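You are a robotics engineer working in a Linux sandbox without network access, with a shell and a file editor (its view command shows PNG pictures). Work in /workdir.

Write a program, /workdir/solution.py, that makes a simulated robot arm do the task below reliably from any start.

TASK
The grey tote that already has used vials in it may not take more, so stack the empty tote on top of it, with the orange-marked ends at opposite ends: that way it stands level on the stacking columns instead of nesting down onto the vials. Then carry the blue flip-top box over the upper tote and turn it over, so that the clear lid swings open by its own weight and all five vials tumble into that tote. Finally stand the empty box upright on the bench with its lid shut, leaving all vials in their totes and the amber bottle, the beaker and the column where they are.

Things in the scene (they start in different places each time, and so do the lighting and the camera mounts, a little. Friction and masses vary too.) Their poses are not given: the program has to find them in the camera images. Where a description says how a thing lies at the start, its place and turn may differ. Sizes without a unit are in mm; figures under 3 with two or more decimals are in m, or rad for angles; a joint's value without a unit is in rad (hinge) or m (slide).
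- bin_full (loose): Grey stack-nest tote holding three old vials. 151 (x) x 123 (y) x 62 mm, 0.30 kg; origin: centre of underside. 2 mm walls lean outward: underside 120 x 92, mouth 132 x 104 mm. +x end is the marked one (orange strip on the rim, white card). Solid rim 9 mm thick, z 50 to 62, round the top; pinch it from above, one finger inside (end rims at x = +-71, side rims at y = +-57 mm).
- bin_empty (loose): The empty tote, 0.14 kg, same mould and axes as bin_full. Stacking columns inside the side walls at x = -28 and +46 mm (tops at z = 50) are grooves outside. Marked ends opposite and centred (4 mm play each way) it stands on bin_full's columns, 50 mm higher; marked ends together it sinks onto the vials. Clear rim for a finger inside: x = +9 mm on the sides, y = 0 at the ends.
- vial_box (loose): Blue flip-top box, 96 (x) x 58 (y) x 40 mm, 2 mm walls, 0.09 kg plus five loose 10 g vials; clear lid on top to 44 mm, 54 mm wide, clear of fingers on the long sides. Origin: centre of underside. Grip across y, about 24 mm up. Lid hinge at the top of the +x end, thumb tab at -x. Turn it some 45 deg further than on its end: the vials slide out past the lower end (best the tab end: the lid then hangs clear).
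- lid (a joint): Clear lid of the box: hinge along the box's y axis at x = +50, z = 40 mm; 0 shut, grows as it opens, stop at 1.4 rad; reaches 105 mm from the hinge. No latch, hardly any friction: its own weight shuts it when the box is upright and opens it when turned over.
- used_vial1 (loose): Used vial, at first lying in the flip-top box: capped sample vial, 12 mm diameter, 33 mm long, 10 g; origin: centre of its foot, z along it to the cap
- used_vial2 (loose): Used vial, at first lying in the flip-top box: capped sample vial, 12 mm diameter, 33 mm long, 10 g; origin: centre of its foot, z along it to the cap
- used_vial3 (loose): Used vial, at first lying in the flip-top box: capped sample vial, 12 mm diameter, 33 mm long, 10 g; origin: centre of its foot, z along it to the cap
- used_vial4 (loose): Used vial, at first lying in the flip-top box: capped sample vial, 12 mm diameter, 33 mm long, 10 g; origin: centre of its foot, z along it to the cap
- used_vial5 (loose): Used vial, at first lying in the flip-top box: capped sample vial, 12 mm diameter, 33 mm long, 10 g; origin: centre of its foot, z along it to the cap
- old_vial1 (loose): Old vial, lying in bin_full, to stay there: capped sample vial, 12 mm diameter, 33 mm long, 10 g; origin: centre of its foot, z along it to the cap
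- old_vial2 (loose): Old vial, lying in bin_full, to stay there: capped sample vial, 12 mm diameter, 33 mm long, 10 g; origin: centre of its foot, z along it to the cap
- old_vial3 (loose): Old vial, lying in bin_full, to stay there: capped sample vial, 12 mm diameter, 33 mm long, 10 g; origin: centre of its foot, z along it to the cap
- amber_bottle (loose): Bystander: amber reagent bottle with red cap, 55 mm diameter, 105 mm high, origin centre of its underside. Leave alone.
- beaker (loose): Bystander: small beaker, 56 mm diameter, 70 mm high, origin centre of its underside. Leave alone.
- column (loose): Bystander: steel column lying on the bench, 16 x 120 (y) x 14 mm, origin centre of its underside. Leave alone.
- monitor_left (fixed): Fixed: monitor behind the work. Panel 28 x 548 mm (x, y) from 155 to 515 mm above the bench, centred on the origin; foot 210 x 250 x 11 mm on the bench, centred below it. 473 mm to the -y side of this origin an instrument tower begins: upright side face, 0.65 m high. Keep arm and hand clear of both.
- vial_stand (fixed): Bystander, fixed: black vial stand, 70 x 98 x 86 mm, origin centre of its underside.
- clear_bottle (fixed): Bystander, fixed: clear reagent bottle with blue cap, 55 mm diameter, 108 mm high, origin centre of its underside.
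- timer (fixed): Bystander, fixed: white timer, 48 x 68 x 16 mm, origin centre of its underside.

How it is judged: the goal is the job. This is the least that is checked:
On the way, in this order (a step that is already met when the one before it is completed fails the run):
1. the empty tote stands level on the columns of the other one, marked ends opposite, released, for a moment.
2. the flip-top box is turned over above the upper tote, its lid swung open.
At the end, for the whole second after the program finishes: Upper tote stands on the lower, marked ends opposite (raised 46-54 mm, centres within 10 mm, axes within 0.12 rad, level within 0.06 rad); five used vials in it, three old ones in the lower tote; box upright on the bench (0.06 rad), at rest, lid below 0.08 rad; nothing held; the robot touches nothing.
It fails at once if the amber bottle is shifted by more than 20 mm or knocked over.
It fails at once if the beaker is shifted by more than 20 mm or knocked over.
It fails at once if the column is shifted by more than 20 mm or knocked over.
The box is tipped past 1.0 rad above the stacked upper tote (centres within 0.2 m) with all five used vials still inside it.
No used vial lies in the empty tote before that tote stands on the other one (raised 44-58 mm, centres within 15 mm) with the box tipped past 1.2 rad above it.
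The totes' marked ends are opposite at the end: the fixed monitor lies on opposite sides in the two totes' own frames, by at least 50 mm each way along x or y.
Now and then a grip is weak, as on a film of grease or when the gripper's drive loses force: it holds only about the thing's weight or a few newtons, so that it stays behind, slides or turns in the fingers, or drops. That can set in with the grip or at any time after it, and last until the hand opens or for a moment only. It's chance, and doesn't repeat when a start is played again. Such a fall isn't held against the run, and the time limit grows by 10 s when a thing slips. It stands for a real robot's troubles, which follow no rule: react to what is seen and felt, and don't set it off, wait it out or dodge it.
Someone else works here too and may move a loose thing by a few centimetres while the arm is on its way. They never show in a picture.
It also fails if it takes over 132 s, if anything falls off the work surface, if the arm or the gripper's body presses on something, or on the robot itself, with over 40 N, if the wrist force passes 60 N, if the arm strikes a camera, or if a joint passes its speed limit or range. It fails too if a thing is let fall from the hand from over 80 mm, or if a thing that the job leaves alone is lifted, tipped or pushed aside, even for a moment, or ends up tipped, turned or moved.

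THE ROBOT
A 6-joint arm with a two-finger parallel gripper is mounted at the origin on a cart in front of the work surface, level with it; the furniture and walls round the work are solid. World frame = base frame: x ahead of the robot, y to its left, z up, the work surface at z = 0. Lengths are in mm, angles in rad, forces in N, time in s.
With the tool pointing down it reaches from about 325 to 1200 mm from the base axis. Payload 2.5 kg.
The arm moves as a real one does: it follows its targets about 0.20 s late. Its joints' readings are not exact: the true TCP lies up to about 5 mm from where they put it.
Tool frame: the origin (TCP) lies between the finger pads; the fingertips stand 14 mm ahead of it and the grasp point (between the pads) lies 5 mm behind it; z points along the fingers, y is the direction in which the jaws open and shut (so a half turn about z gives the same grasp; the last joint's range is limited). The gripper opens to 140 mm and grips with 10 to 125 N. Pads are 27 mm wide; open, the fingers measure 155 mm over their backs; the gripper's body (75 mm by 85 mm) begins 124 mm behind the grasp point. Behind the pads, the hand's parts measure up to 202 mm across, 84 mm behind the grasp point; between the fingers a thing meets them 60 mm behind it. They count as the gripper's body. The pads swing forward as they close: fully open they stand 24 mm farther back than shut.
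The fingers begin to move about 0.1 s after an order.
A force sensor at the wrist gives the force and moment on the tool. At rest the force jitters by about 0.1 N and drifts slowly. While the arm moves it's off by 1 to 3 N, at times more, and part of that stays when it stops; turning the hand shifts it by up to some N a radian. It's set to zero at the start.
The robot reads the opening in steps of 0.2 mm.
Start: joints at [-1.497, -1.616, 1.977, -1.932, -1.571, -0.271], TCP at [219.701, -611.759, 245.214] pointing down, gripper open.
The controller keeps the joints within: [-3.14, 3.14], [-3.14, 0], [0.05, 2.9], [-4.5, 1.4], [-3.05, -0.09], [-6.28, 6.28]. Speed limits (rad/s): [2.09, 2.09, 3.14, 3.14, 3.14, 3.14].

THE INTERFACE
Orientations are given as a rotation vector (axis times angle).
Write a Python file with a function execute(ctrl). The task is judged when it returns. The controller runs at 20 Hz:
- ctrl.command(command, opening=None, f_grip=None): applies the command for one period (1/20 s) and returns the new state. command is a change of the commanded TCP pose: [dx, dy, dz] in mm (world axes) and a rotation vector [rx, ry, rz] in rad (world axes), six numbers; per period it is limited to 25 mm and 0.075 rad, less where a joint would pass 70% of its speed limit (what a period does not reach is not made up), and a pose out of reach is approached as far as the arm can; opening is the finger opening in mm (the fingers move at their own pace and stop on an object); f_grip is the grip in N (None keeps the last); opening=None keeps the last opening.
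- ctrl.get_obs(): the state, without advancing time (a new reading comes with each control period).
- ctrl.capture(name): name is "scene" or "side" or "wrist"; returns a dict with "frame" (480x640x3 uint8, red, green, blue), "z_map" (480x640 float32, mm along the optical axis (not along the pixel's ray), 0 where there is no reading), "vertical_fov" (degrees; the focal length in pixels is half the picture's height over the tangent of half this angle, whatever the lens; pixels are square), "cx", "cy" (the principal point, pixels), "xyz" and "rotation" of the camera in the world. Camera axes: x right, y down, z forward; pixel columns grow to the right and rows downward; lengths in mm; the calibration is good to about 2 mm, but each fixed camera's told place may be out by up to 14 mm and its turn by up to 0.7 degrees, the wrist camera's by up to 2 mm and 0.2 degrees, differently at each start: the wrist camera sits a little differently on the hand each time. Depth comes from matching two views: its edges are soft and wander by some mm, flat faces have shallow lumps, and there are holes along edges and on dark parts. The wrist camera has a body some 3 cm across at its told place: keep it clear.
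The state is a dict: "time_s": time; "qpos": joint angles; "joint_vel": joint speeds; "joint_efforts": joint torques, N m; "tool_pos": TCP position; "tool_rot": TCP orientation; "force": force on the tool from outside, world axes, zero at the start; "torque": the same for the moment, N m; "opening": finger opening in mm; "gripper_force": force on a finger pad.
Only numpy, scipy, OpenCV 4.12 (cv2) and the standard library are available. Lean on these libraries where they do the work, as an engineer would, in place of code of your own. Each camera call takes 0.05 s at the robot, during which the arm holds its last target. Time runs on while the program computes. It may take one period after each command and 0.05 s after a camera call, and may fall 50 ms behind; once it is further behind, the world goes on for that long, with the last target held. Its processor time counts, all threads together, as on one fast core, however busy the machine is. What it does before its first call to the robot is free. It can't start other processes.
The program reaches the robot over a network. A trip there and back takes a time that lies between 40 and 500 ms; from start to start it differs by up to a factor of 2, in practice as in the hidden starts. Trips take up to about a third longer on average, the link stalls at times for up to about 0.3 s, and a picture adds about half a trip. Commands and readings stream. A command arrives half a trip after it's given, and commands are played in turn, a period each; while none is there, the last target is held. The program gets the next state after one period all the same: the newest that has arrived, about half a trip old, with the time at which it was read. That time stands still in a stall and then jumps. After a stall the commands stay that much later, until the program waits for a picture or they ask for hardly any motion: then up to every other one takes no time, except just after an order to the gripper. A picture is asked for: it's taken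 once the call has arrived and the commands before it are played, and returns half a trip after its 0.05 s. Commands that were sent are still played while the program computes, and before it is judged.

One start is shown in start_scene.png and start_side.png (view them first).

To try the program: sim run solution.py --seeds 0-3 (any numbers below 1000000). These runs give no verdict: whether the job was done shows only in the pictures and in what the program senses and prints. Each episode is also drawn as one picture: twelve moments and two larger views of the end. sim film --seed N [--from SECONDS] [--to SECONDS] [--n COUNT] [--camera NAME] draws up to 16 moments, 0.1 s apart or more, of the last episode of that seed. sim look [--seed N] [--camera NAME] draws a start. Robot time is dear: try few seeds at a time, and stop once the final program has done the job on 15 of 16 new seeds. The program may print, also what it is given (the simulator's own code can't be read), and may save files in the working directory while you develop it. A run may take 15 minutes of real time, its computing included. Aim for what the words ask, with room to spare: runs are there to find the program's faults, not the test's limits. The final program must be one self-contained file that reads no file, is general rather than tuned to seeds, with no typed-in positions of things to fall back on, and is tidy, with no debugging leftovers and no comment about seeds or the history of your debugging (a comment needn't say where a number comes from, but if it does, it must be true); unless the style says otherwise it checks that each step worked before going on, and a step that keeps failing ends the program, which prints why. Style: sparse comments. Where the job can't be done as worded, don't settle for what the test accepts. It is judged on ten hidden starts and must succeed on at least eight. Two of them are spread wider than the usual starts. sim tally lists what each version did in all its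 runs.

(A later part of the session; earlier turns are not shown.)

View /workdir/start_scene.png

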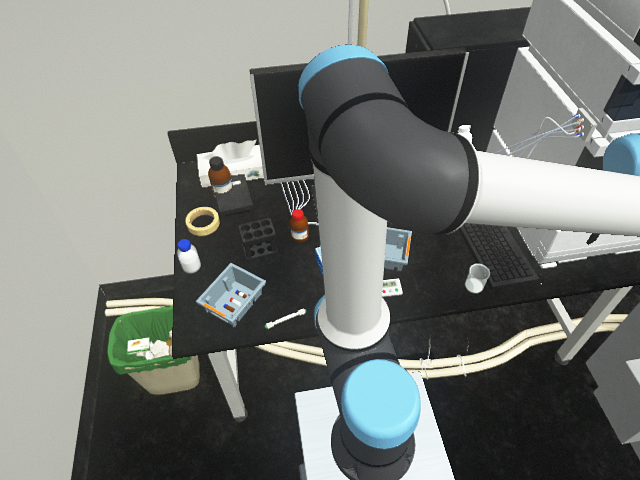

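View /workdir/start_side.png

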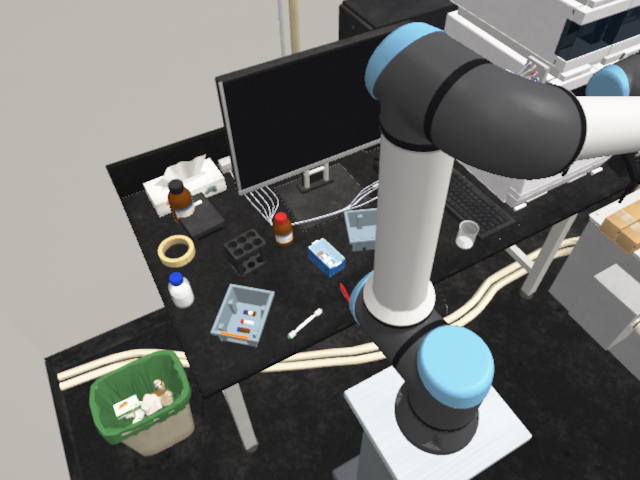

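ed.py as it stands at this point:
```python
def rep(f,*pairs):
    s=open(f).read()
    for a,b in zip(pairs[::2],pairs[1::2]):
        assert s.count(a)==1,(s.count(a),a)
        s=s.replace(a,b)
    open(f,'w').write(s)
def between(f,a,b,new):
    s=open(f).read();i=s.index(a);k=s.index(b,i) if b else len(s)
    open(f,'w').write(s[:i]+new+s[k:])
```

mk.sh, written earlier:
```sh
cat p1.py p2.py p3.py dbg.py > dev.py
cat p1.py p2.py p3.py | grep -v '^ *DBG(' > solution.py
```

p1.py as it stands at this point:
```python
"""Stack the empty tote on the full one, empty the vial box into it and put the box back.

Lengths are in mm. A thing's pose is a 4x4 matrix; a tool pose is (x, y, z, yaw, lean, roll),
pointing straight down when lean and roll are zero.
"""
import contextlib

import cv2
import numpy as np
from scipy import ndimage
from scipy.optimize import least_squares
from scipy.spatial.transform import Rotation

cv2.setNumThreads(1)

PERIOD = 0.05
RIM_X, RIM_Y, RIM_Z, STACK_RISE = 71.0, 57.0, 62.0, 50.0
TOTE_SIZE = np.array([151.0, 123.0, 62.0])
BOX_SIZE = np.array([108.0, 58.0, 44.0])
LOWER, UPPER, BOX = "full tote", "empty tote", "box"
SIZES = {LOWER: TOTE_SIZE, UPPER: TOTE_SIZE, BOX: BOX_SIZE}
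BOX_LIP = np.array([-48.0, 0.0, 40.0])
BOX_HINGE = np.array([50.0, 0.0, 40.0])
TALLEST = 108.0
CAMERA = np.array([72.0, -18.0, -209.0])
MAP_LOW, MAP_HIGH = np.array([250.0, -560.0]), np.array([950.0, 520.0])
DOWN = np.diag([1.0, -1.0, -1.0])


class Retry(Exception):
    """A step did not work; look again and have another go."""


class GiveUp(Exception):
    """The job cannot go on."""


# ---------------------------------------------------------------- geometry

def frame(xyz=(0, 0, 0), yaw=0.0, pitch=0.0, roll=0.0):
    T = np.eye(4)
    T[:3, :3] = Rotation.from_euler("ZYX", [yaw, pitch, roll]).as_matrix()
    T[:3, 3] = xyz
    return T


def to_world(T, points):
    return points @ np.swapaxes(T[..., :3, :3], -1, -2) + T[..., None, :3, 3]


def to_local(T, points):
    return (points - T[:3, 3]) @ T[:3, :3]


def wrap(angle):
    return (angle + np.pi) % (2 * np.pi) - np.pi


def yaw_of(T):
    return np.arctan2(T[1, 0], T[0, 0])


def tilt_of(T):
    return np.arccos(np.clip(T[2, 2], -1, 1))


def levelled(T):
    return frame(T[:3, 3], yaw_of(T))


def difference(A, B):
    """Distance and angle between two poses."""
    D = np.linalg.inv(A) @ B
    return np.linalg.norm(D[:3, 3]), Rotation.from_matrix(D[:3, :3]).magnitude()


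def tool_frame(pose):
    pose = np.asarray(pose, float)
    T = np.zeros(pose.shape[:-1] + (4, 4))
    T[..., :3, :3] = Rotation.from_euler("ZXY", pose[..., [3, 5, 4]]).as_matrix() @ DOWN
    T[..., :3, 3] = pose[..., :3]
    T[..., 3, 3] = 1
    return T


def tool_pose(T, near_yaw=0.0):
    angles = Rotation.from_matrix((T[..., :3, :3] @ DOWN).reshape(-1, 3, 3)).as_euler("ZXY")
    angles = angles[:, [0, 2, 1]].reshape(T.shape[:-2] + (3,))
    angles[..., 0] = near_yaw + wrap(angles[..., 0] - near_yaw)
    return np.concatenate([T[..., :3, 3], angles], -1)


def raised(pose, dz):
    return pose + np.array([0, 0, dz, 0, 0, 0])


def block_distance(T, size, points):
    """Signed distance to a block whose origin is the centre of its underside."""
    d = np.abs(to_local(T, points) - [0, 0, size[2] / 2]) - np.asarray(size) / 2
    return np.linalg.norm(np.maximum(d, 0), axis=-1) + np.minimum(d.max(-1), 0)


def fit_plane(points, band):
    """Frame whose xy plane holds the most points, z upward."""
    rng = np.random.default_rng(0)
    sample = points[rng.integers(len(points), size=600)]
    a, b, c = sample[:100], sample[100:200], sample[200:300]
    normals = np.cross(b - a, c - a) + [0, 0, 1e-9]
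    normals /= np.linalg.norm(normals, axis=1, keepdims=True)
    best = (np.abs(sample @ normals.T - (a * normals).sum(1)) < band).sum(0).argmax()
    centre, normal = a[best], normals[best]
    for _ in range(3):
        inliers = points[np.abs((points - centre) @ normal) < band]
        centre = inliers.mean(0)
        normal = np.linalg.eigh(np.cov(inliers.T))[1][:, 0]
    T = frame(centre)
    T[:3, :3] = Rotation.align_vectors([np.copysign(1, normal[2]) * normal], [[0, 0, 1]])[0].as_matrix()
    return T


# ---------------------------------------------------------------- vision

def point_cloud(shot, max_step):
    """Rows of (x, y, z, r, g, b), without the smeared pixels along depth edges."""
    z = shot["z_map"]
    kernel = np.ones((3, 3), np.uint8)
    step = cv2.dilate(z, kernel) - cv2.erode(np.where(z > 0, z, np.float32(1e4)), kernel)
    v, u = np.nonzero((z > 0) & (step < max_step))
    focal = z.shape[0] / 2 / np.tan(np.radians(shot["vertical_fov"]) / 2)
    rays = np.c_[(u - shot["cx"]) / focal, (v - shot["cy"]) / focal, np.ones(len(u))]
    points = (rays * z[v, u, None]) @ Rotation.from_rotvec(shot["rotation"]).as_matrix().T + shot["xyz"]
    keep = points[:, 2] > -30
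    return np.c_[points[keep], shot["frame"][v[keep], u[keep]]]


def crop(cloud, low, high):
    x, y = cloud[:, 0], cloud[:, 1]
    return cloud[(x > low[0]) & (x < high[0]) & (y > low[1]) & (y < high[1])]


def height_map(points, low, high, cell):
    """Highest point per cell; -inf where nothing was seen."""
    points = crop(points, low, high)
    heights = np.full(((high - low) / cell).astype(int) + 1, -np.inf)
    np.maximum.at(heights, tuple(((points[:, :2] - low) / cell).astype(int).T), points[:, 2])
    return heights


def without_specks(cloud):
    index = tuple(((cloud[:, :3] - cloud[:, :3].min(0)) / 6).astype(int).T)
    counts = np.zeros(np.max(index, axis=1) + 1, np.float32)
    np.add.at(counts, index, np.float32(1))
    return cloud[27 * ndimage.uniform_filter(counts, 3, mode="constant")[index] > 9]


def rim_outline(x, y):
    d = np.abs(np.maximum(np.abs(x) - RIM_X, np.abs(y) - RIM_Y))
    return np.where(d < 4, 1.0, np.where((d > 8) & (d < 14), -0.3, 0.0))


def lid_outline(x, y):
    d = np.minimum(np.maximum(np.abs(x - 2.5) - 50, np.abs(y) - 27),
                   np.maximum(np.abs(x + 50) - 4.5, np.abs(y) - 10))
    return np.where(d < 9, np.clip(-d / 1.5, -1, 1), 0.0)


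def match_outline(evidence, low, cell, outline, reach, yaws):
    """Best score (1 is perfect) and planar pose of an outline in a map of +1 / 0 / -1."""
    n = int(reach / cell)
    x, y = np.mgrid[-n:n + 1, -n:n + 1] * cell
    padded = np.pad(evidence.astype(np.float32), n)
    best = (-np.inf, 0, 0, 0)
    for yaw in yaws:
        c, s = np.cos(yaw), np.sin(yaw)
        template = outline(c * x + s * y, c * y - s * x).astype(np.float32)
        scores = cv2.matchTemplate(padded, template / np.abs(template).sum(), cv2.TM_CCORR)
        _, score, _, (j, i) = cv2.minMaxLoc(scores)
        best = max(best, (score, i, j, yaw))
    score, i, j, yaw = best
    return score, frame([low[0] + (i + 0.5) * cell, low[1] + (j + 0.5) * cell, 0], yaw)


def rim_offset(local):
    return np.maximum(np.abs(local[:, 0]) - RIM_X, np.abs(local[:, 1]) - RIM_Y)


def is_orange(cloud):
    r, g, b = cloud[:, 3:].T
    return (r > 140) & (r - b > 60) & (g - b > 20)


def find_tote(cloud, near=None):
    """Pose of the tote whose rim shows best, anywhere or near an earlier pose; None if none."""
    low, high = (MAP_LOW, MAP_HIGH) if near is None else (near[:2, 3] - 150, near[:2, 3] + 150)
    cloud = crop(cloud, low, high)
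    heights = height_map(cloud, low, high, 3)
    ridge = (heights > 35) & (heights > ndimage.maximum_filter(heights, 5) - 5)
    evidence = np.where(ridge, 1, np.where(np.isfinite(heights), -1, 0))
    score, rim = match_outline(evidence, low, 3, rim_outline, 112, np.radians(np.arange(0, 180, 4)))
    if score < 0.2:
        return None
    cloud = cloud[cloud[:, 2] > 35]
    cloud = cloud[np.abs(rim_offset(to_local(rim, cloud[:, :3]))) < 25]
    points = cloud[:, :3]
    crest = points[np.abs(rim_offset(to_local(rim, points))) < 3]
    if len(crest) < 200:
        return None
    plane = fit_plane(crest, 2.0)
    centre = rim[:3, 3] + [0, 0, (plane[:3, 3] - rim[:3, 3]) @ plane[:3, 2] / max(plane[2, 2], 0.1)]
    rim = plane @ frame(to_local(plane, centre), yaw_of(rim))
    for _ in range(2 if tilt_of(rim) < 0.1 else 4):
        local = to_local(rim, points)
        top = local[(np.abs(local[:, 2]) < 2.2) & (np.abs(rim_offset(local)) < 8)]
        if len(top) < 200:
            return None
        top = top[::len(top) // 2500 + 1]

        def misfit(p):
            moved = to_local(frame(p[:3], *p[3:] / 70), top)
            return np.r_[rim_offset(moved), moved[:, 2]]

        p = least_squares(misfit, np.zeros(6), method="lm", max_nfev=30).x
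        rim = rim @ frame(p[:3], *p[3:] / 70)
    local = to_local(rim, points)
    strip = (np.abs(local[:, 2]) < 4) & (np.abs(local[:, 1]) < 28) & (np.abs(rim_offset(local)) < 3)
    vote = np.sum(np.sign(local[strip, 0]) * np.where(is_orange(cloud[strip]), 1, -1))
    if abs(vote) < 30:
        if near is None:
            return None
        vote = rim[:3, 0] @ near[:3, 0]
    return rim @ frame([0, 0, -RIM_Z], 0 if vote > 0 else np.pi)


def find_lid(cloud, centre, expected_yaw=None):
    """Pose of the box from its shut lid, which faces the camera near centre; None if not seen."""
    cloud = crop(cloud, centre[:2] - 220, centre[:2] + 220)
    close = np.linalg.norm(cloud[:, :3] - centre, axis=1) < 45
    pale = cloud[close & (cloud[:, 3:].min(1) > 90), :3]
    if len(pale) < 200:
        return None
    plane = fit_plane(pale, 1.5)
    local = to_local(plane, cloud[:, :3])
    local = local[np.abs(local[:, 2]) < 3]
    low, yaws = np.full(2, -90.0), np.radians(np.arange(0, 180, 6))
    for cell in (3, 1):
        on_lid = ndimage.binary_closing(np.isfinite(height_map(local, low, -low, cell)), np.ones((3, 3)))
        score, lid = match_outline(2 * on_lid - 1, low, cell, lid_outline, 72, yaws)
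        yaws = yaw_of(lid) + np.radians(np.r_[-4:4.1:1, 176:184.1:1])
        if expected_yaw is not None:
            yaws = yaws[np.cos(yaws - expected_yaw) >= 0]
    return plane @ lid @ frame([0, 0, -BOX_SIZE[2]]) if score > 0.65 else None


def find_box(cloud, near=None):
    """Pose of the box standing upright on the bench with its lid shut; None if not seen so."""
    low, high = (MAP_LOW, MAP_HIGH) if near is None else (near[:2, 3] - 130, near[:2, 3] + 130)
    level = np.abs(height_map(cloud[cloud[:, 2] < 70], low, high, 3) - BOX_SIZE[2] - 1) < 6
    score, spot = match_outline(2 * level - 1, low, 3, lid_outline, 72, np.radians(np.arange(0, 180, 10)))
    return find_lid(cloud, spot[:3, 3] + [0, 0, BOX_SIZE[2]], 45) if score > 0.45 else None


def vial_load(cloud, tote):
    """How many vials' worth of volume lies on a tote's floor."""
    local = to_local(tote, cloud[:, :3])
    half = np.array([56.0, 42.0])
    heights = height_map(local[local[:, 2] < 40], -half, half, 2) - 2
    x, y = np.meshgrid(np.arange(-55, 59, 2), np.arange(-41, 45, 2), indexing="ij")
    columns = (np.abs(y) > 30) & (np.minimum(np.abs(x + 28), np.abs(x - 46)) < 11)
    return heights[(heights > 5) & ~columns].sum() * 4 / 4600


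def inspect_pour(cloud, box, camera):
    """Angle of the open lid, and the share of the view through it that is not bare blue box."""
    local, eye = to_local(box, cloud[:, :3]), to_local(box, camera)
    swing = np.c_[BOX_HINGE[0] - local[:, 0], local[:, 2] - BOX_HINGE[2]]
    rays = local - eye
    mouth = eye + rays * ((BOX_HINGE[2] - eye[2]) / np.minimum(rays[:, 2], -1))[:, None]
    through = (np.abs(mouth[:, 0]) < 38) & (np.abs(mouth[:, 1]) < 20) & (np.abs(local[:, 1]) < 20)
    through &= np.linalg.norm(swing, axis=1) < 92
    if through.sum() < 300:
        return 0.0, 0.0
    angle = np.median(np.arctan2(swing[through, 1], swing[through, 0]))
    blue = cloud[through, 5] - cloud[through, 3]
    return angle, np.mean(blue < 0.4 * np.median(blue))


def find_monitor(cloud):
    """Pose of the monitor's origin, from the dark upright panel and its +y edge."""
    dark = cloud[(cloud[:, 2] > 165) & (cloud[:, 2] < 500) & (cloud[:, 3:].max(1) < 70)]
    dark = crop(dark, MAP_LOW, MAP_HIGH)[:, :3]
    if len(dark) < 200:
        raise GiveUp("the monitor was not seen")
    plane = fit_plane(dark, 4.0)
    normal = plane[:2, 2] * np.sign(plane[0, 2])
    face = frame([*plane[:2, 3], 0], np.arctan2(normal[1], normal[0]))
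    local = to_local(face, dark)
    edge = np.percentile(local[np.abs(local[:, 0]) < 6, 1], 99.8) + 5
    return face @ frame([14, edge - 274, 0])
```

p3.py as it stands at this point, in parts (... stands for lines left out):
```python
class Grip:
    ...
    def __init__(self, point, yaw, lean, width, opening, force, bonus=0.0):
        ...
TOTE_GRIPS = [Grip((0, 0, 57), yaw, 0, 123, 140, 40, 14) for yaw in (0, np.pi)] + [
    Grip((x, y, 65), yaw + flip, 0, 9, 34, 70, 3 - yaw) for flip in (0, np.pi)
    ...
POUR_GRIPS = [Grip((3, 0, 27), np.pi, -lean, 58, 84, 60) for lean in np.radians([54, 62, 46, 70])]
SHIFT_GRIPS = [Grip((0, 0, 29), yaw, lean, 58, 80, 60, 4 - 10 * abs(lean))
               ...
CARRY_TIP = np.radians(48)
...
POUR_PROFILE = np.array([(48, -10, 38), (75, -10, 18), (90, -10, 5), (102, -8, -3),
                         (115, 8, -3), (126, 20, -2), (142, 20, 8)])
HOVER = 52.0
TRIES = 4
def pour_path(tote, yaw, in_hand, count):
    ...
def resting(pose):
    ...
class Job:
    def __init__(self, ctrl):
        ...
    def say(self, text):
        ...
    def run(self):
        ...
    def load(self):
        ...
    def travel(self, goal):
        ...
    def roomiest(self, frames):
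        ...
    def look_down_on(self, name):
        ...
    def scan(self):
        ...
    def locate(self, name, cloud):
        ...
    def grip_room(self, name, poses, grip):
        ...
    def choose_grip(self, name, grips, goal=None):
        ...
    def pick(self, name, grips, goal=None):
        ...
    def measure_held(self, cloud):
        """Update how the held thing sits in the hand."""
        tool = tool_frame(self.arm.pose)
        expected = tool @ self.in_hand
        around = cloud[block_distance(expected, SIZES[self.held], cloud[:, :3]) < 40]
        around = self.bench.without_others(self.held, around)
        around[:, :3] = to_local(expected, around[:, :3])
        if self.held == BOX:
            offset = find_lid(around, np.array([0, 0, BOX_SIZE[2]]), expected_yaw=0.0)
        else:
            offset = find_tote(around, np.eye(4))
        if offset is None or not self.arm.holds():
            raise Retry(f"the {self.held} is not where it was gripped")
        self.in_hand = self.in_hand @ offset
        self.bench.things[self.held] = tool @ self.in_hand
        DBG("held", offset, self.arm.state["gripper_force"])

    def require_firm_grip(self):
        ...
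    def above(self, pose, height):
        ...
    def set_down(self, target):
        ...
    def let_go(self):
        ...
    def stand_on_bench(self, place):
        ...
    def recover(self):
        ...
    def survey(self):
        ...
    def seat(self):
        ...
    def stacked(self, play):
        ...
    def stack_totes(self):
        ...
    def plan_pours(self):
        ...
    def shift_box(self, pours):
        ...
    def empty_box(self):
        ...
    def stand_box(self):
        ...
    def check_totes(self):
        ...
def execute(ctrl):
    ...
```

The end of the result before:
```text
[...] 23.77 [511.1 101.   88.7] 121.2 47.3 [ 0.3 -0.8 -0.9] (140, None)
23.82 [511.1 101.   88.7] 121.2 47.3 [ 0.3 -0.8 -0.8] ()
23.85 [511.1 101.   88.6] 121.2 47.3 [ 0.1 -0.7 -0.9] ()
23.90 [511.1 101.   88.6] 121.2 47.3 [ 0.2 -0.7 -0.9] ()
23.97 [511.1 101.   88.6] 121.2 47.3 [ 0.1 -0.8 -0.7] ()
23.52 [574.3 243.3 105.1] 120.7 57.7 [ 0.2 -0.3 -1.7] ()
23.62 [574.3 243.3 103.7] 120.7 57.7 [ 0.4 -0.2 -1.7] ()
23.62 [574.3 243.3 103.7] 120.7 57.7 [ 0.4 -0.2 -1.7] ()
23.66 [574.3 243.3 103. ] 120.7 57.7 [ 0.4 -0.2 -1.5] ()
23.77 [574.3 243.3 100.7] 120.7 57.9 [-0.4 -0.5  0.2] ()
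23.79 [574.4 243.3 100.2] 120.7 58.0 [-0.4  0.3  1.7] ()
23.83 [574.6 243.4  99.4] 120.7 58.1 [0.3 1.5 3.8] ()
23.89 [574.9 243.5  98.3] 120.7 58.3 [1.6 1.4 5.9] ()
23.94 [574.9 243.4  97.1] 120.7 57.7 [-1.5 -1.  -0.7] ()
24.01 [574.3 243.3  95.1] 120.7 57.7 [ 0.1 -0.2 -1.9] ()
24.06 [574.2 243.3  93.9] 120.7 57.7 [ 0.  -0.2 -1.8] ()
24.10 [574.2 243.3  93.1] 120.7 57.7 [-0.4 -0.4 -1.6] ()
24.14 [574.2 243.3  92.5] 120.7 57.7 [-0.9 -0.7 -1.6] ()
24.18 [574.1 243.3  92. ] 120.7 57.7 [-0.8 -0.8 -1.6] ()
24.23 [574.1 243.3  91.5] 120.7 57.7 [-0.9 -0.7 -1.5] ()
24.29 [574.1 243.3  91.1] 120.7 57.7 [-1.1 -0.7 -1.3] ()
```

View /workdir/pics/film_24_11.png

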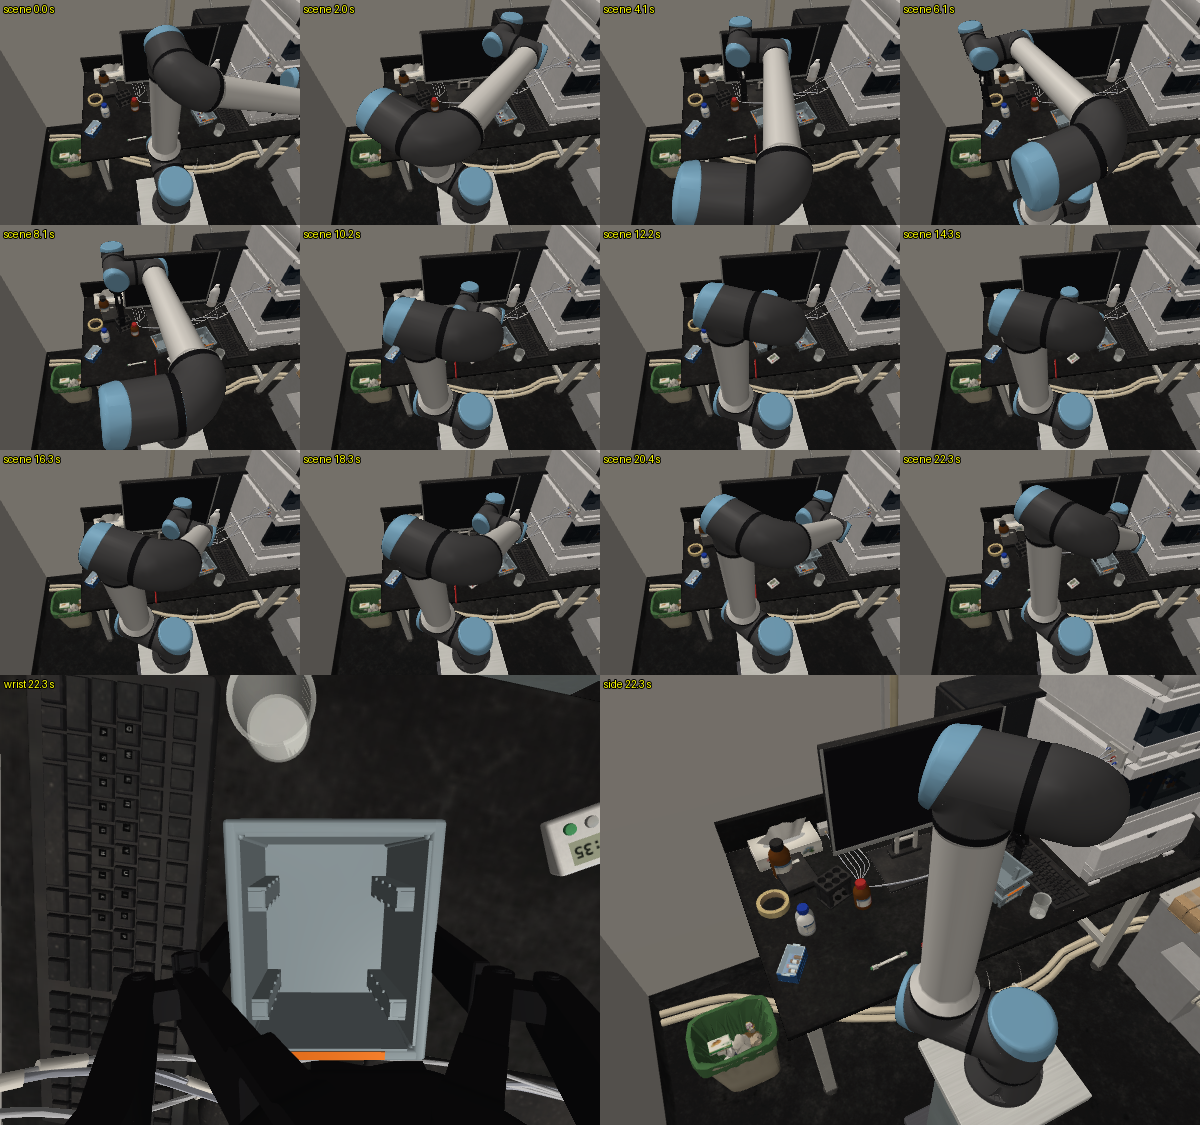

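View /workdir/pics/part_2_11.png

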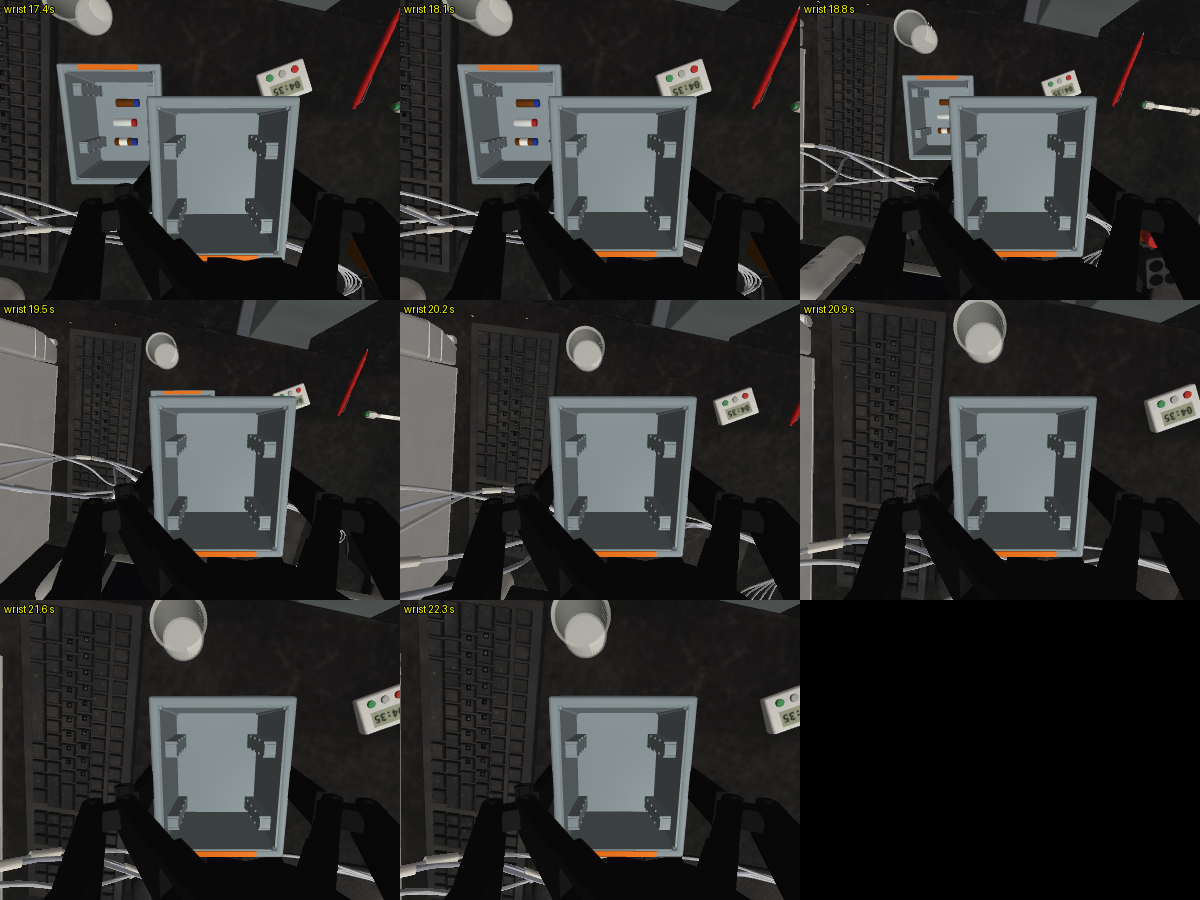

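```bash
cd /workdir; rm d/r18911401.pkl d/r19032196.pkl; python3 - <<'E'
from ed import *
between('p1.py','def find_lid','def find_box','''def find_lid(cloud, centre, expected=None):
    """Pose of the box from its shut lid near centre; None if it, or which end has the tab, is unclear."""
    cloud = crop(cloud, centre[:2] - 220, centre[:2] + 220)
    close = np.linalg.norm(cloud[:, :3] - centre, axis=1) < 45
    pale = cloud[close & (cloud[:, 3:].min(1) > 90), :3]
    if len(pale) < 200:
        return None
    plane = fit_plane(pale, 1.5)
    local = to_local(plane, cloud[:, :3])
    local = local[np.abs(local[:, 2]) < 3]
    low = np.full(2, -90.0)

    def match(cell, yaws):
        on_lid = ndimage.binary_closing(np.isfinite(height_map(local, low, -low, cell)), np.ones((3, 3)))
        return match_outline(2 * on_lid - 1, low, cell, lid_outline, 72, yaws)

    yaws = yaw_of(match(3, np.radians(np.arange(0, 180, 6)))[1]) + np.radians(np.arange(-4, 5))
    (score, lid), (other_score, other) = sorted([match(1, yaws), match(1, yaws + np.pi)], key=lambda m: -m[0])
    DBG("lid", score, 100 * (score - other_score))
    if score - other_score < 0.02:
        if expected is None:
            return None
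        if lid[:3, 0] @ expected[:3, 0] < 0:
            lid = other
    return plane @ lid @ frame([0, 0, -BOX_SIZE[2]]) if score > 0.65 else None


''')
rep('p1.py','BOX_SIZE[2]], 45) if','BOX_SIZE[2]], near) if',
'''    score, rim = match_outline(evidence, low, 3, rim_outline, 112, np.radians(np.arange(0, 180, 4)))
''','''    yaws = np.radians(np.arange(0, 180, 4)) if near is None else yaw_of(near) + np.radians(np.arange(-40, 41, 4))
    score, rim = match_outline(evidence, low, 3, rim_outline, 112, yaws)
    DBG("rim", score)
''')
rep('p3.py','expected_yaw=0.0','np.eye(4)')
E
sh mk.sh; cat > t4.py <<'E'
import dev
from dev import *
import glob
L=[]
dev.DBG=lambda *a:L.append(a)
def look(s):
    class C:
        get_obs=lambda _:s['obs']
        command=lambda *a:s['obs']
        capture=lambda *a:s
    return Arm(C()).look()
if __name__=='__main__':
 rows=[]
 for f in sorted(glob.glob('d/[rb]*.pkl')):
    log,S=pickle.load(open(f,'rb'));C=[look(s) for s in S[:16]];L.clear()
    b=Bench(crop(np.vstack(C[:3]),MAP_LOW,MAP_HIGH));print(f,round(np.degrees(yaw_of(b.things[BOX]))),[(l[0],*np.round(l[1:],2).tolist()) for l in L],round(S[0]['vertical_fov'],1))
    out=[]
    for s,c in zip(S,C):
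        L.clear();p=find_box(c,b.things[BOX])
        if p is not None: out.append('%d/%.2f/%.1f'%(np.degrees(yaw_of(p)),*L[-1][1:]))
    print('    ',out)
    # radial distortion from the rim points of the static full tote
    obs=[]
    for s,c in zip(S[:9],C):
        T=find_tote(c[c[:,2]<68],b.things[LOWER])
        if T is None or difference(T,b.things[LOWER])[0]>10 or (block_distance(T@frame([0,0,70]),(60,60,60),c[:,:3])<45).sum()>500 and s['obs']['gripper_force']<1: continue
        l=to_local(T,c[:,:3]);p=c[(abs(l[:,2])<2.2)&(abs(rim_offset(l))<8),:3]
        R=Rotation.from_rotvec(s['rotation']).as_matrix();obs.append(((p-s['xyz'])@R,R,s['xyz'],T))
    def res(v):
        r=[]
        for i,(q,R,o,T) in enumerate(obs):
            k=1+v[0]+v[1]*((q[:,:2]/q[:,2:])**2).sum(1,keepdims=True)
            w=np.c_[q[:,:2]*k,q[:,2]]@R.T+o
            r.append(rim_offset(to_local(T@frame([v[2+3*i],v[3+3*i],0],v[4+3*i]),w)))
        return np.concatenate(r)
    v=least_squares(res,np.zeros(2+3*len(obs))).x;print('     scale,k1 (%)',v[:2]*100,[T[:3,3] for *_,T in obs])
E
OMP_NUM_THREADS=1 python3 t4.py
```

```text
d/b217096665.pkl -143 [('rim', 0.91), ('rim', 0.75), ('lid', 0.96, 2.5)] 66.8
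     ['-142/0.91/2.7', '-143/0.95/2.2']
Traceback (most recent call last):
  File "/workdir/t4.py", line 36, in <module>
    v=least_squares(res,np.zeros(2+3*len(obs))).x;print('     scale,k1 (%)',v[:2]*100,[T[:3,3] for *_,T in obs])
      ~~~~~~~~~~~~~^^^^^^^^^^^^^^^^^^^^^^^^^^^^
  File "/workdir/t4.py", line 35, in res
    return np.concatenate(r)
           ~~~~~~~~~~~~~~^^^
ValueError: need at least one array to concatenate
```

```bash
cd /workdir; python3 - <<'E'
from ed import *
rep('t4.py'," or (block_distance(T@frame([0,0,70]),(60,60,60),c[:,:3])<45).sum()>500 and s['obs']['gripper_force']<1: continue"," or (s['obs']['time_s']>7 and s['obs']['gripper_force']<1): continue")
E
OMP_NUM_THREADS=1 python3 t4.py | sed 's/array//g'
```

```text
d/b217096665.pkl -143 [('rim', 0.91), ('rim', 0.75), ('lid', 0.96, 2.5)] 66.8
     ['-142/0.91/2.7', '-143/0.95/2.2']
     scale,k1 (%) [-96.5  -6.5] [([ 437.9, -203.5,    0.8])]
d/b217097355.pkl 165 [('rim', 0.79), ('rim', 0.48), ('lid', 0.97, 2.76)] 66.8
     ['165/0.92/1.5', '163/0.95/2.1']
     scale,k1 (%) [-17.2  -3.2] [([ 566.8, -279.4,    1. ])]
d/b217097441.pkl 141 [('rim', 0.88), ('rim', 0.69), ('lid', 0.97, 3.48)] 66.8
     ['140/0.91/2.2', '140/0.96/3.2']
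     scale,k1 (%) [0. 0.] [([ 511. , -269.5,    1.4])]
d/r17781884.pkl 133 [('rim', 0.86), ('rim', 0.81), ('lid', 0.94, 2.64)] 66.8
     ['133/0.94/2.5', '132/0.97/2.7', '132/0.98/4.0']
     scale,k1 (%) [-100.    0.] [([481.1, -39.3,  -0.8]), ([480.5, -34.5,  -0.2]), ([480.3, -36.1,  -0.9]), ([476.4, -39.9,   0.4])]
d/r17811222.pkl -154 [('rim', 0.88), ('rim', 0.8), ('lid', 0.97, 3.86)] 66.8
     ['-155/0.95/2.4', '13/0.67/2.1', '-154/0.98/4.1']
     scale,k1 (%) [-99.6 -10.4] [([473.9, 220.1,  -0.7]), ([472.1, 224.6,  -1.5]), ([467.3, 223.9,   0.1])]
d/r18293471.pkl 176 [('rim', 0.88), ('rim', 0.77), ('lid', 0.96, 2.6)] 66.8
     ['176/0.96/2.5', '176/0.93/1.7', '176/0.95/3.5']
     scale,k1 (%) [-95.8  -7.9] [([557.1,  49.4,  -1.9]), ([557.4,  52.4,  -1.6]), ([555.5,  54.6,  -2.7]), ([555.3,  52.5,  -3. ]), ([554.3,  51.1,  -1.4])]
d/r18301447.pkl 165 [('rim', 0.83), ('rim', 0.49), ('lid', 0.97, 2.45)] 66.8
     ['164/0.91/1.3', '164/0.95/2.2', '164/0.94/2.6', '164/0.95/3.1']
     scale,k1 (%) [-100.   -0.] [([ 566.7, -280. ,    0.9]), ([ 563.6, -279.7,    0.1])]
d/r18311952.pkl -143 [('rim', 0.95), ('rim', 0.8), ('lid', 0.97, 3.19)] 66.8
     ['-143/0.91/2.6', '-142/0.94/2.4', '-143/0.98/4.2', '44/0.95/2.5', '44/0.96/3.3']
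     scale,k1 (%) [-100.   -0.] [([ 438. , -204.3,    0.8]), ([ 438.1, -200.6,    0.3]), ([ 437.3, -206.3,    0.6])]
d/r18319100.pkl -179 [('rim', 0.86), ('rim', 0.8), ('lid', 0.95, 2.99)] 66.8
     ['-178/0.91/1.7', '179/0.95/2.2', '-178/0.98/4.4']
     scale,k1 (%) [-99.4  -8. ] [([574.1, 239.3,   0.8]), ([572.5, 244.4,  -0.1]), ([573.8, 242.6,  -0.9])]
d/r18375545.pkl 141 [('rim', 0.82), ('rim', 0.63), ('lid', 0.97, 3.0)] 66.8
     ['140/0.90/2.2', '140/0.95/2.3', '140/0.97/3.8', '141/0.96/3.4', '140/0.96/3.7']
     scale,k1 (%) [0. 0.] [([ 510.9, -270.1,    1.3]), ([ 506.7, -273.8,    0.5])]
d/r18383246.pkl 154 [('rim', 0.81), ('rim', 0.73), ('lid', 0.97, 2.54)] 66.8
     ['153/0.91/0.7', '152/0.95/2.8', '153/0.96/2.9', '152/0.97/3.9', '152/0.97/3.9']
     scale,k1 (%) [-99.3  -3.8] [([514.8,  94.6,   0.1]), ([514.4,  97.5,   0.5]), ([512.1, 101.4,  -0.9]), ([512.2, 100.3,   0.2])]
d/r18415656.pkl 133 [('rim', 0.8), ('rim', 0.77), ('lid', 0.96, 3.24)] 66.8
     ['133/0.92/1.7', '133/0.98/4.2']
     scale,k1 (%) [-100.1    2.9] [([ 551. , -136.4,    1.4]), ([ 550.9, -131.2,    1.9]), ([ 550.5, -131. ,    1.3])]
d/r18435662.pkl 152 [('rim', 0.78), ('rim', 0.53), ('lid', 0.95, 3.1)] 66.8
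     ['153/0.78/1.0', '153/0.94/1.9', '152/0.81/2.0', '153/0.99/4.5']
     scale,k1 (%) [-100.   -0.] [([ 562.9, -294.7,    0.7]), ([ 555.3, -293.3,    0.4])]
d/r18745714.pkl 145 [('rim', 0.91), ('rim', 0.64), ('lid', 0.95, 2.19)] 66.8
     ['145/0.90/1.8']
     scale,k1 (%) [ -43.2 -150.4] [([ 510.3, -311.9,   -0.3]), ([ 512.3, -310.8,   -0.9])]
d/r18816964.pkl 128 [('rim', 0.85), ('rim', 0.76), ('lid', 0.97, 2.38)] 66.8
     ['127/0.90/1.0', '127/0.94/2.3', '127/0.98/4.1', '120/0.95/2.5', '120/0.96/2.7']
     scale,k1 (%) [-99.6  -1. ] [([501.2, 139.7,   1.5]), ([499.8, 144.8,   0.8]), ([500.4, 137.1,   0.7]), ([495.7, 134.4,  -0.2])]
d/r18841841.pkl -140 [('rim', 0.89), ('rim', 0.57), ('lid', 0.97, 4.73)] 66.8
     ['-140/0.92/2.7', '-139/0.95/2.7', '-140/0.93/3.1', '-140/0.70/1.0', '-141/0.88/3.5', '-140/0.97/4.4', '-140/0.95/3.2', '-139/0.92/1.4', '-139/0.95/2.5']
     scale,k1 (%) [-67.6 -71.4] [([ 559.6, -262. ,    1.6]), ([ 559.8, -258.7,    1.1])]
d/r18945464.pkl -117 [('rim', 0.77), ('rim', 0.71), ('lid', 0.98, 4.71)] 66.8
     ['-117/0.90/2.1', '-116/0.95/2.8', '-117/0.83/0.1', '-116/0.98/4.3', '-119/0.96/4.4']
     scale,k1 (%) [   8.5 -175.3] [([547.2,  13.7,   2.5]), ([546.8,  18.5,   2.5]), ([540.7,  18.3,   2.1])]
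```

```bash
cd /workdir; cat > t5.py <<'E'
from t4 import *
for f in sorted(glob.glob('d/r*.pkl')):
    log,S=pickle.load(open(f,'rb'));obs=[];curv=[]
    for s in S[:9]+S[-1:]:
        c=look(s)
        for _ in range(2):
            L.clear();T=find_tote(c)
            if T is None or L[0][1]<.5: break
            l=to_local(T,c[:,:3])-[0,0,62];p=c[(abs(l[:,2])<2.2)&(abs(rim_offset(l))<8),:3];p=p[::len(p)//1500+1]
            R=Rotation.from_rotvec(s['rotation']).as_matrix();obs.append(((p-s['xyz'])@R,R,s['xyz'],T))
            c=c[block_distance(T,TOTE_SIZE,c[:,:3])>7]
    def res(v):
        r=[]
        for i,(q,R,o,T) in enumerate(obs):
            k=1+v[0]+v[1]*((q[:,:2]/q[:,2:])**2).sum(1,keepdims=True)
            w=np.c_[q[:,:2]*k,q[:,2]]@R.T+o
            r.append(rim_offset(to_local(T@frame([v[2+3*i],v[3+3*i],0],v[4+3*i]),w))/k[:,0])
        return np.concatenate(r)
    v=least_squares(res,np.zeros(2+3*len(obs))).x;print(f,len(obs),'scale,k1 (%)',v[:2]*100)
E
OMP_NUM_THREADS=1 python3 t5.py; cat > t6.py <<'E'
from t4 import *
I=[]
for f in ('18383246','18319100','18311952','18375545'):
    log,S=pickle.load(open('d/r%s.pkl'%f,'rb'));C=[look(s) for s in S[:9]]
    b=Bench(crop(np.vstack(C[:3]),MAP_LOW,MAP_HIGH))
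    k=[i for i,s in enumerate(S[:9]) if s['obs']['gripper_force']>1][1];c=C[k];c=c[c[:,2]<75]
    T=find_tote(c,b.things[LOWER]);l=to_local(T,c[:,:3]);im=np.zeros((900,760,3),np.uint8)
    m=(abs(l[:,0])<88)&(abs(l[:,1])<74)&(l[:,2]>40)
    col=cv2.applyColorMap(np.clip((l[m,2]-48)*15,0,255).astype('u1')[:,None],cv2.COLORMAP_TURBO)[:,0]
    for p,cc in zip(l[m],col): cv2.circle(im,(int(p[1]*5+380),int(p[0]*5+450)),2,cc.tolist(),-1)
    for a,bb in ((75.5,61.5),(66,52)): cv2.rectangle(im,(int(380-bb*5),int(450-a*5)),(int(380+bb*5),int(450+a*5)),(255,255,255))
    I.append(cv2.resize(im,None,fx=.65,fy=.65,interpolation=cv2.INTER_AREA))
cv2.imwrite('m.png',np.hstack(I))
E
python3 t6.py
```

View /workdir/m.png

```text
d/r17781884.pkl 12 scale,k1 (%) [ 2.7 -1.1]
d/r17811222.pkl 10 scale,k1 (%) [ 2.7 -3.3]
d/r18293471.pkl 8 scale,k1 (%) [ 3.4 -5.8]
d/r18301447.pkl 6 scale,k1 (%) [ 3.6 -5.3]
d/r18311952.pkl 7 scale,k1 (%) [ 3.2 -5.6]
d/r18319100.pkl 8 scale,k1 (%) [ 2.7 -2.8]
d/r18375545.pkl 7 scale,k1 (%) [ 3.2 -3.8]
d/r18383246.pkl 9 scale,k1 (%) [ 3.5 -7. ]
d/r18415656.pkl 10 scale,k1 (%) [ 3.4 -4.4]
d/r18435662.pkl 5 scale,k1 (%) [ 3.4 -5. ]
d/r18745714.pkl 7 scale,k1 (%) [ 3.4 -3.3]
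d/r18816964.pkl 9 scale,k1 (%) [ 3.4 -3.2]
d/r18841841.pkl 7 scale,k1 (%) [ 3.  -1.9]
d/r18945464.pkl 6 scale,k1 (%) [ 3.5 -6.2]
```

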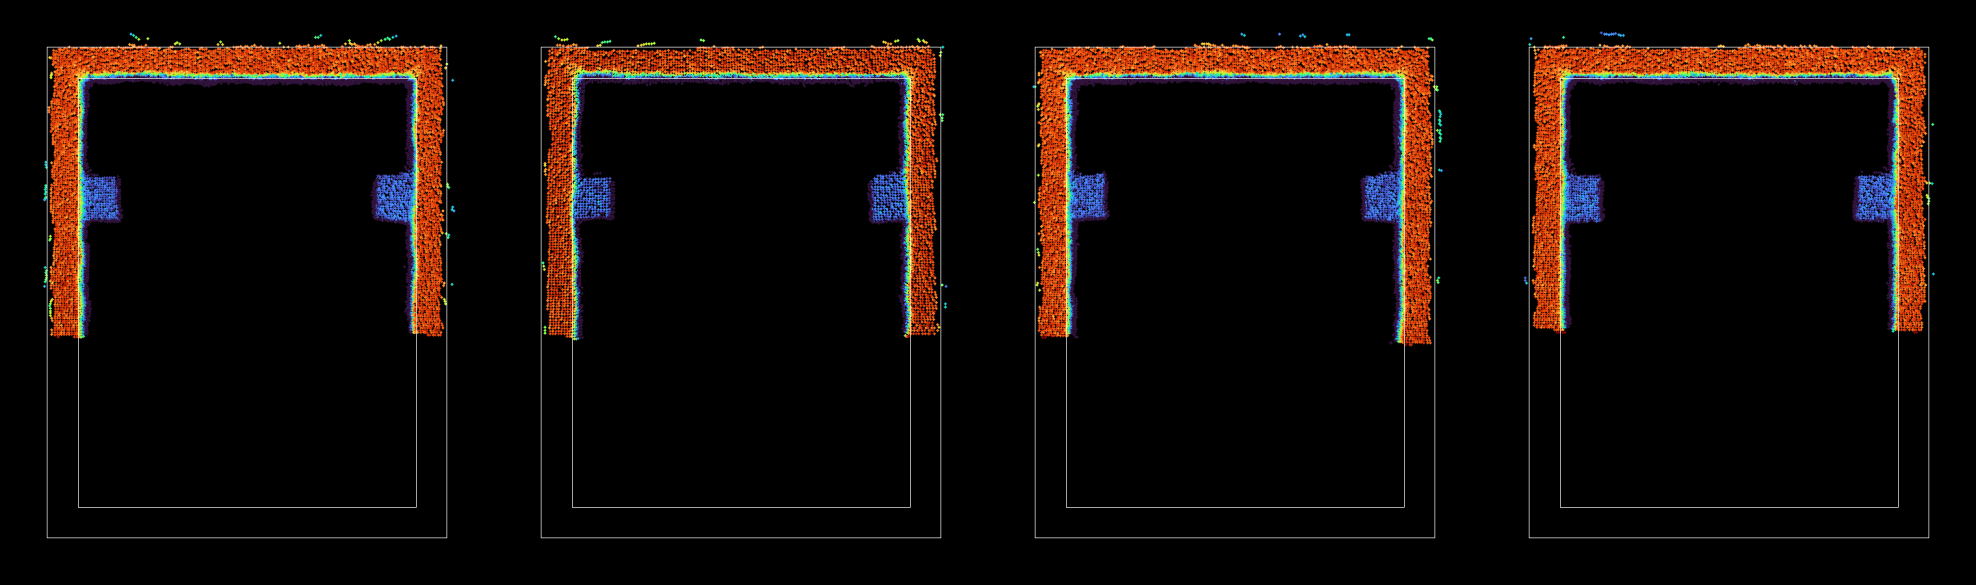

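```bash
cd /workdir; cp dev.py old.py; python3 - <<'E'
from ed import *
rep('p1.py','''            moved = to_local(frame(p[:3], *p[3:] / 70), top)
            return np.r_[rim_offset(moved), moved[:, 2]]

        p = least_squares(misfit, np.zeros(6), method="lm", max_nfev=30).x
        rim = rim @ frame(p[:3], *p[3:] / 70)
''','''            # p[6] is how far inside its true line the rim shows, its outer edge being lost.
            moved = to_local(frame(p[:3], *p[3:6] / 70), top)
            return np.r_[rim_offset(moved) + p[6], moved[:, 2], 10 * (p[6] - 1)]

        p = least_squares(misfit, np.zeros(7), max_nfev=12, ftol=1e-5).x
        rim = rim @ frame(p[:3], *p[3:6] / 70)
''')
E
sh mk.sh; cat > t7.py <<'E'
from t4 import *
import old
old.DBG=dev.DBG
for f in sorted(glob.glob('d/r*.pkl')):
    log,S=pickle.load(open(f,'rb'));C=[look(s) for s in S[:18]]
    b=Bench(crop(np.vstack(C[:3]),MAP_LOW,MAP_HIGH))
    k=[i for i,s in enumerate(S[:9]) if s['obs']['gripper_force']>1 and s['obs']['tool_pos'][2]>110][0];c=C[k]
    T=find_tote(c[c[:,2]<75],b.things[LOWER]);To=old.find_tote(c[c[:,2]<75],b.things[LOWER])
    n=frame(S[k]['obs']['tool_pos'],yaw_of(T)+np.pi);H=find_tote(c[c[:,2]>85],n);Ho=old.find_tote(c[c[:,2]>85],n)
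    corr=((T-To)[:3,3]-(H-Ho)[:3,3])@T[:3,:3];out=[]
    for c in C[k+2:]:
        l=to_local(levelled(T),c[:,:3])
        for ax,h,w in((0,75.5,45),(1,61.5,55)):
            for sg in(1,-1):
                m=(abs(sg*l[:,ax]-h)<9)&(abs(l[:,1-ax])<w)
                a=l[m&(abs(l[:,2]-55)<3),ax];u=l[m&(abs(l[:,2]-105)<3),ax]
                eye=to_local(T,S[C.index(c) if 0 else [i for i,x in enumerate(C) if x is c][0]]['xyz'])
                if min(len(a),len(u))>150 and sg*eye[ax]>h+80: out.append('%s%.1f'%('xy'[ax],np.median(u)-np.median(a)))
    print(f,'view',to_local(T,S[k]['obs']['tool_pos'])[:2],'new-old',corr[:2],round(np.degrees(yaw_of(T)-yaw_of(To)-yaw_of(H)+yaw_of(Ho)),1),out)
E
OMP_NUM_THREADS=1 python3 t7.py
```

```text
d/r17781884.pkl view [91.  -1.7] new-old [-0.5 -0.2] -0.1 ['x0.7']
d/r17811222.pkl view [89.8  0. ] new-old [-0.4 -0.4] -0.1 ['x0.8', 'x0.9', 'y0.2', 'y-0.3', 'x0.8', 'y-0.7', 'y-0.2', 'y-0.2']
d/r18293471.pkl view [92.6  1.8] new-old [ 0.4 -0.5] -0.6 ['y0.7']
d/r18301447.pkl view [  42.9 -136.7] new-old [1.1 0.4] -0.4 ['y-1.7']
d/r18311952.pkl view [94.2  2.2] new-old [-0.5 -0.2] -0.1 ['x-1.2', 'y0.1', 'x-1.3', 'y-0.3', 'x-1.7', 'y0.1', 'x-1.3', 'y-0.1']
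d/r18319100.pkl view [96.9  0.7] new-old [-0.8 -0.2] -0.0 ['y-0.2', 'x0.4']
d/r18375545.pkl view [91.1  3.3] new-old [-0.4 -0.3] -0.1 ['x1.0', 'x0.8', 'x0.7', 'x0.8', 'x0.9']
d/r18383246.pkl view [92.6  0.1] new-old [-0.4 -0.3] -0.2 ['x0.6', 'x0.8', 'x0.4', 'x0.4']
d/r18415656.pkl view [92.9 -1.5] new-old [-0.5 -0.3] -0.1 ['x0.6', 'x1.1', 'x0.9', 'x1.0', 'x0.3']
d/r18435662.pkl view [  25.2 -188.4] new-old [0.6 0.1] -0.3 ['x0.4']
d/r18745714.pkl view [ -38.  -125.6] new-old [-0.5  0.9] -0.5 []
d/r18816964.pkl view [-92.3  -3. ] new-old [0.4 0.3] -0.1 ['x-0.5']
d/r18841841.pkl view [-91.6   0.8] new-old [0.5 0.1] -0.6 []
d/r18945464.pkl view [89.5  4.7] new-old [-0.3 -0.5] -0.3 ['y0.8', 'y0.9', 'y0.8', 'y0.8', 'y0.8', 'y1.0', 'y1.0']
```

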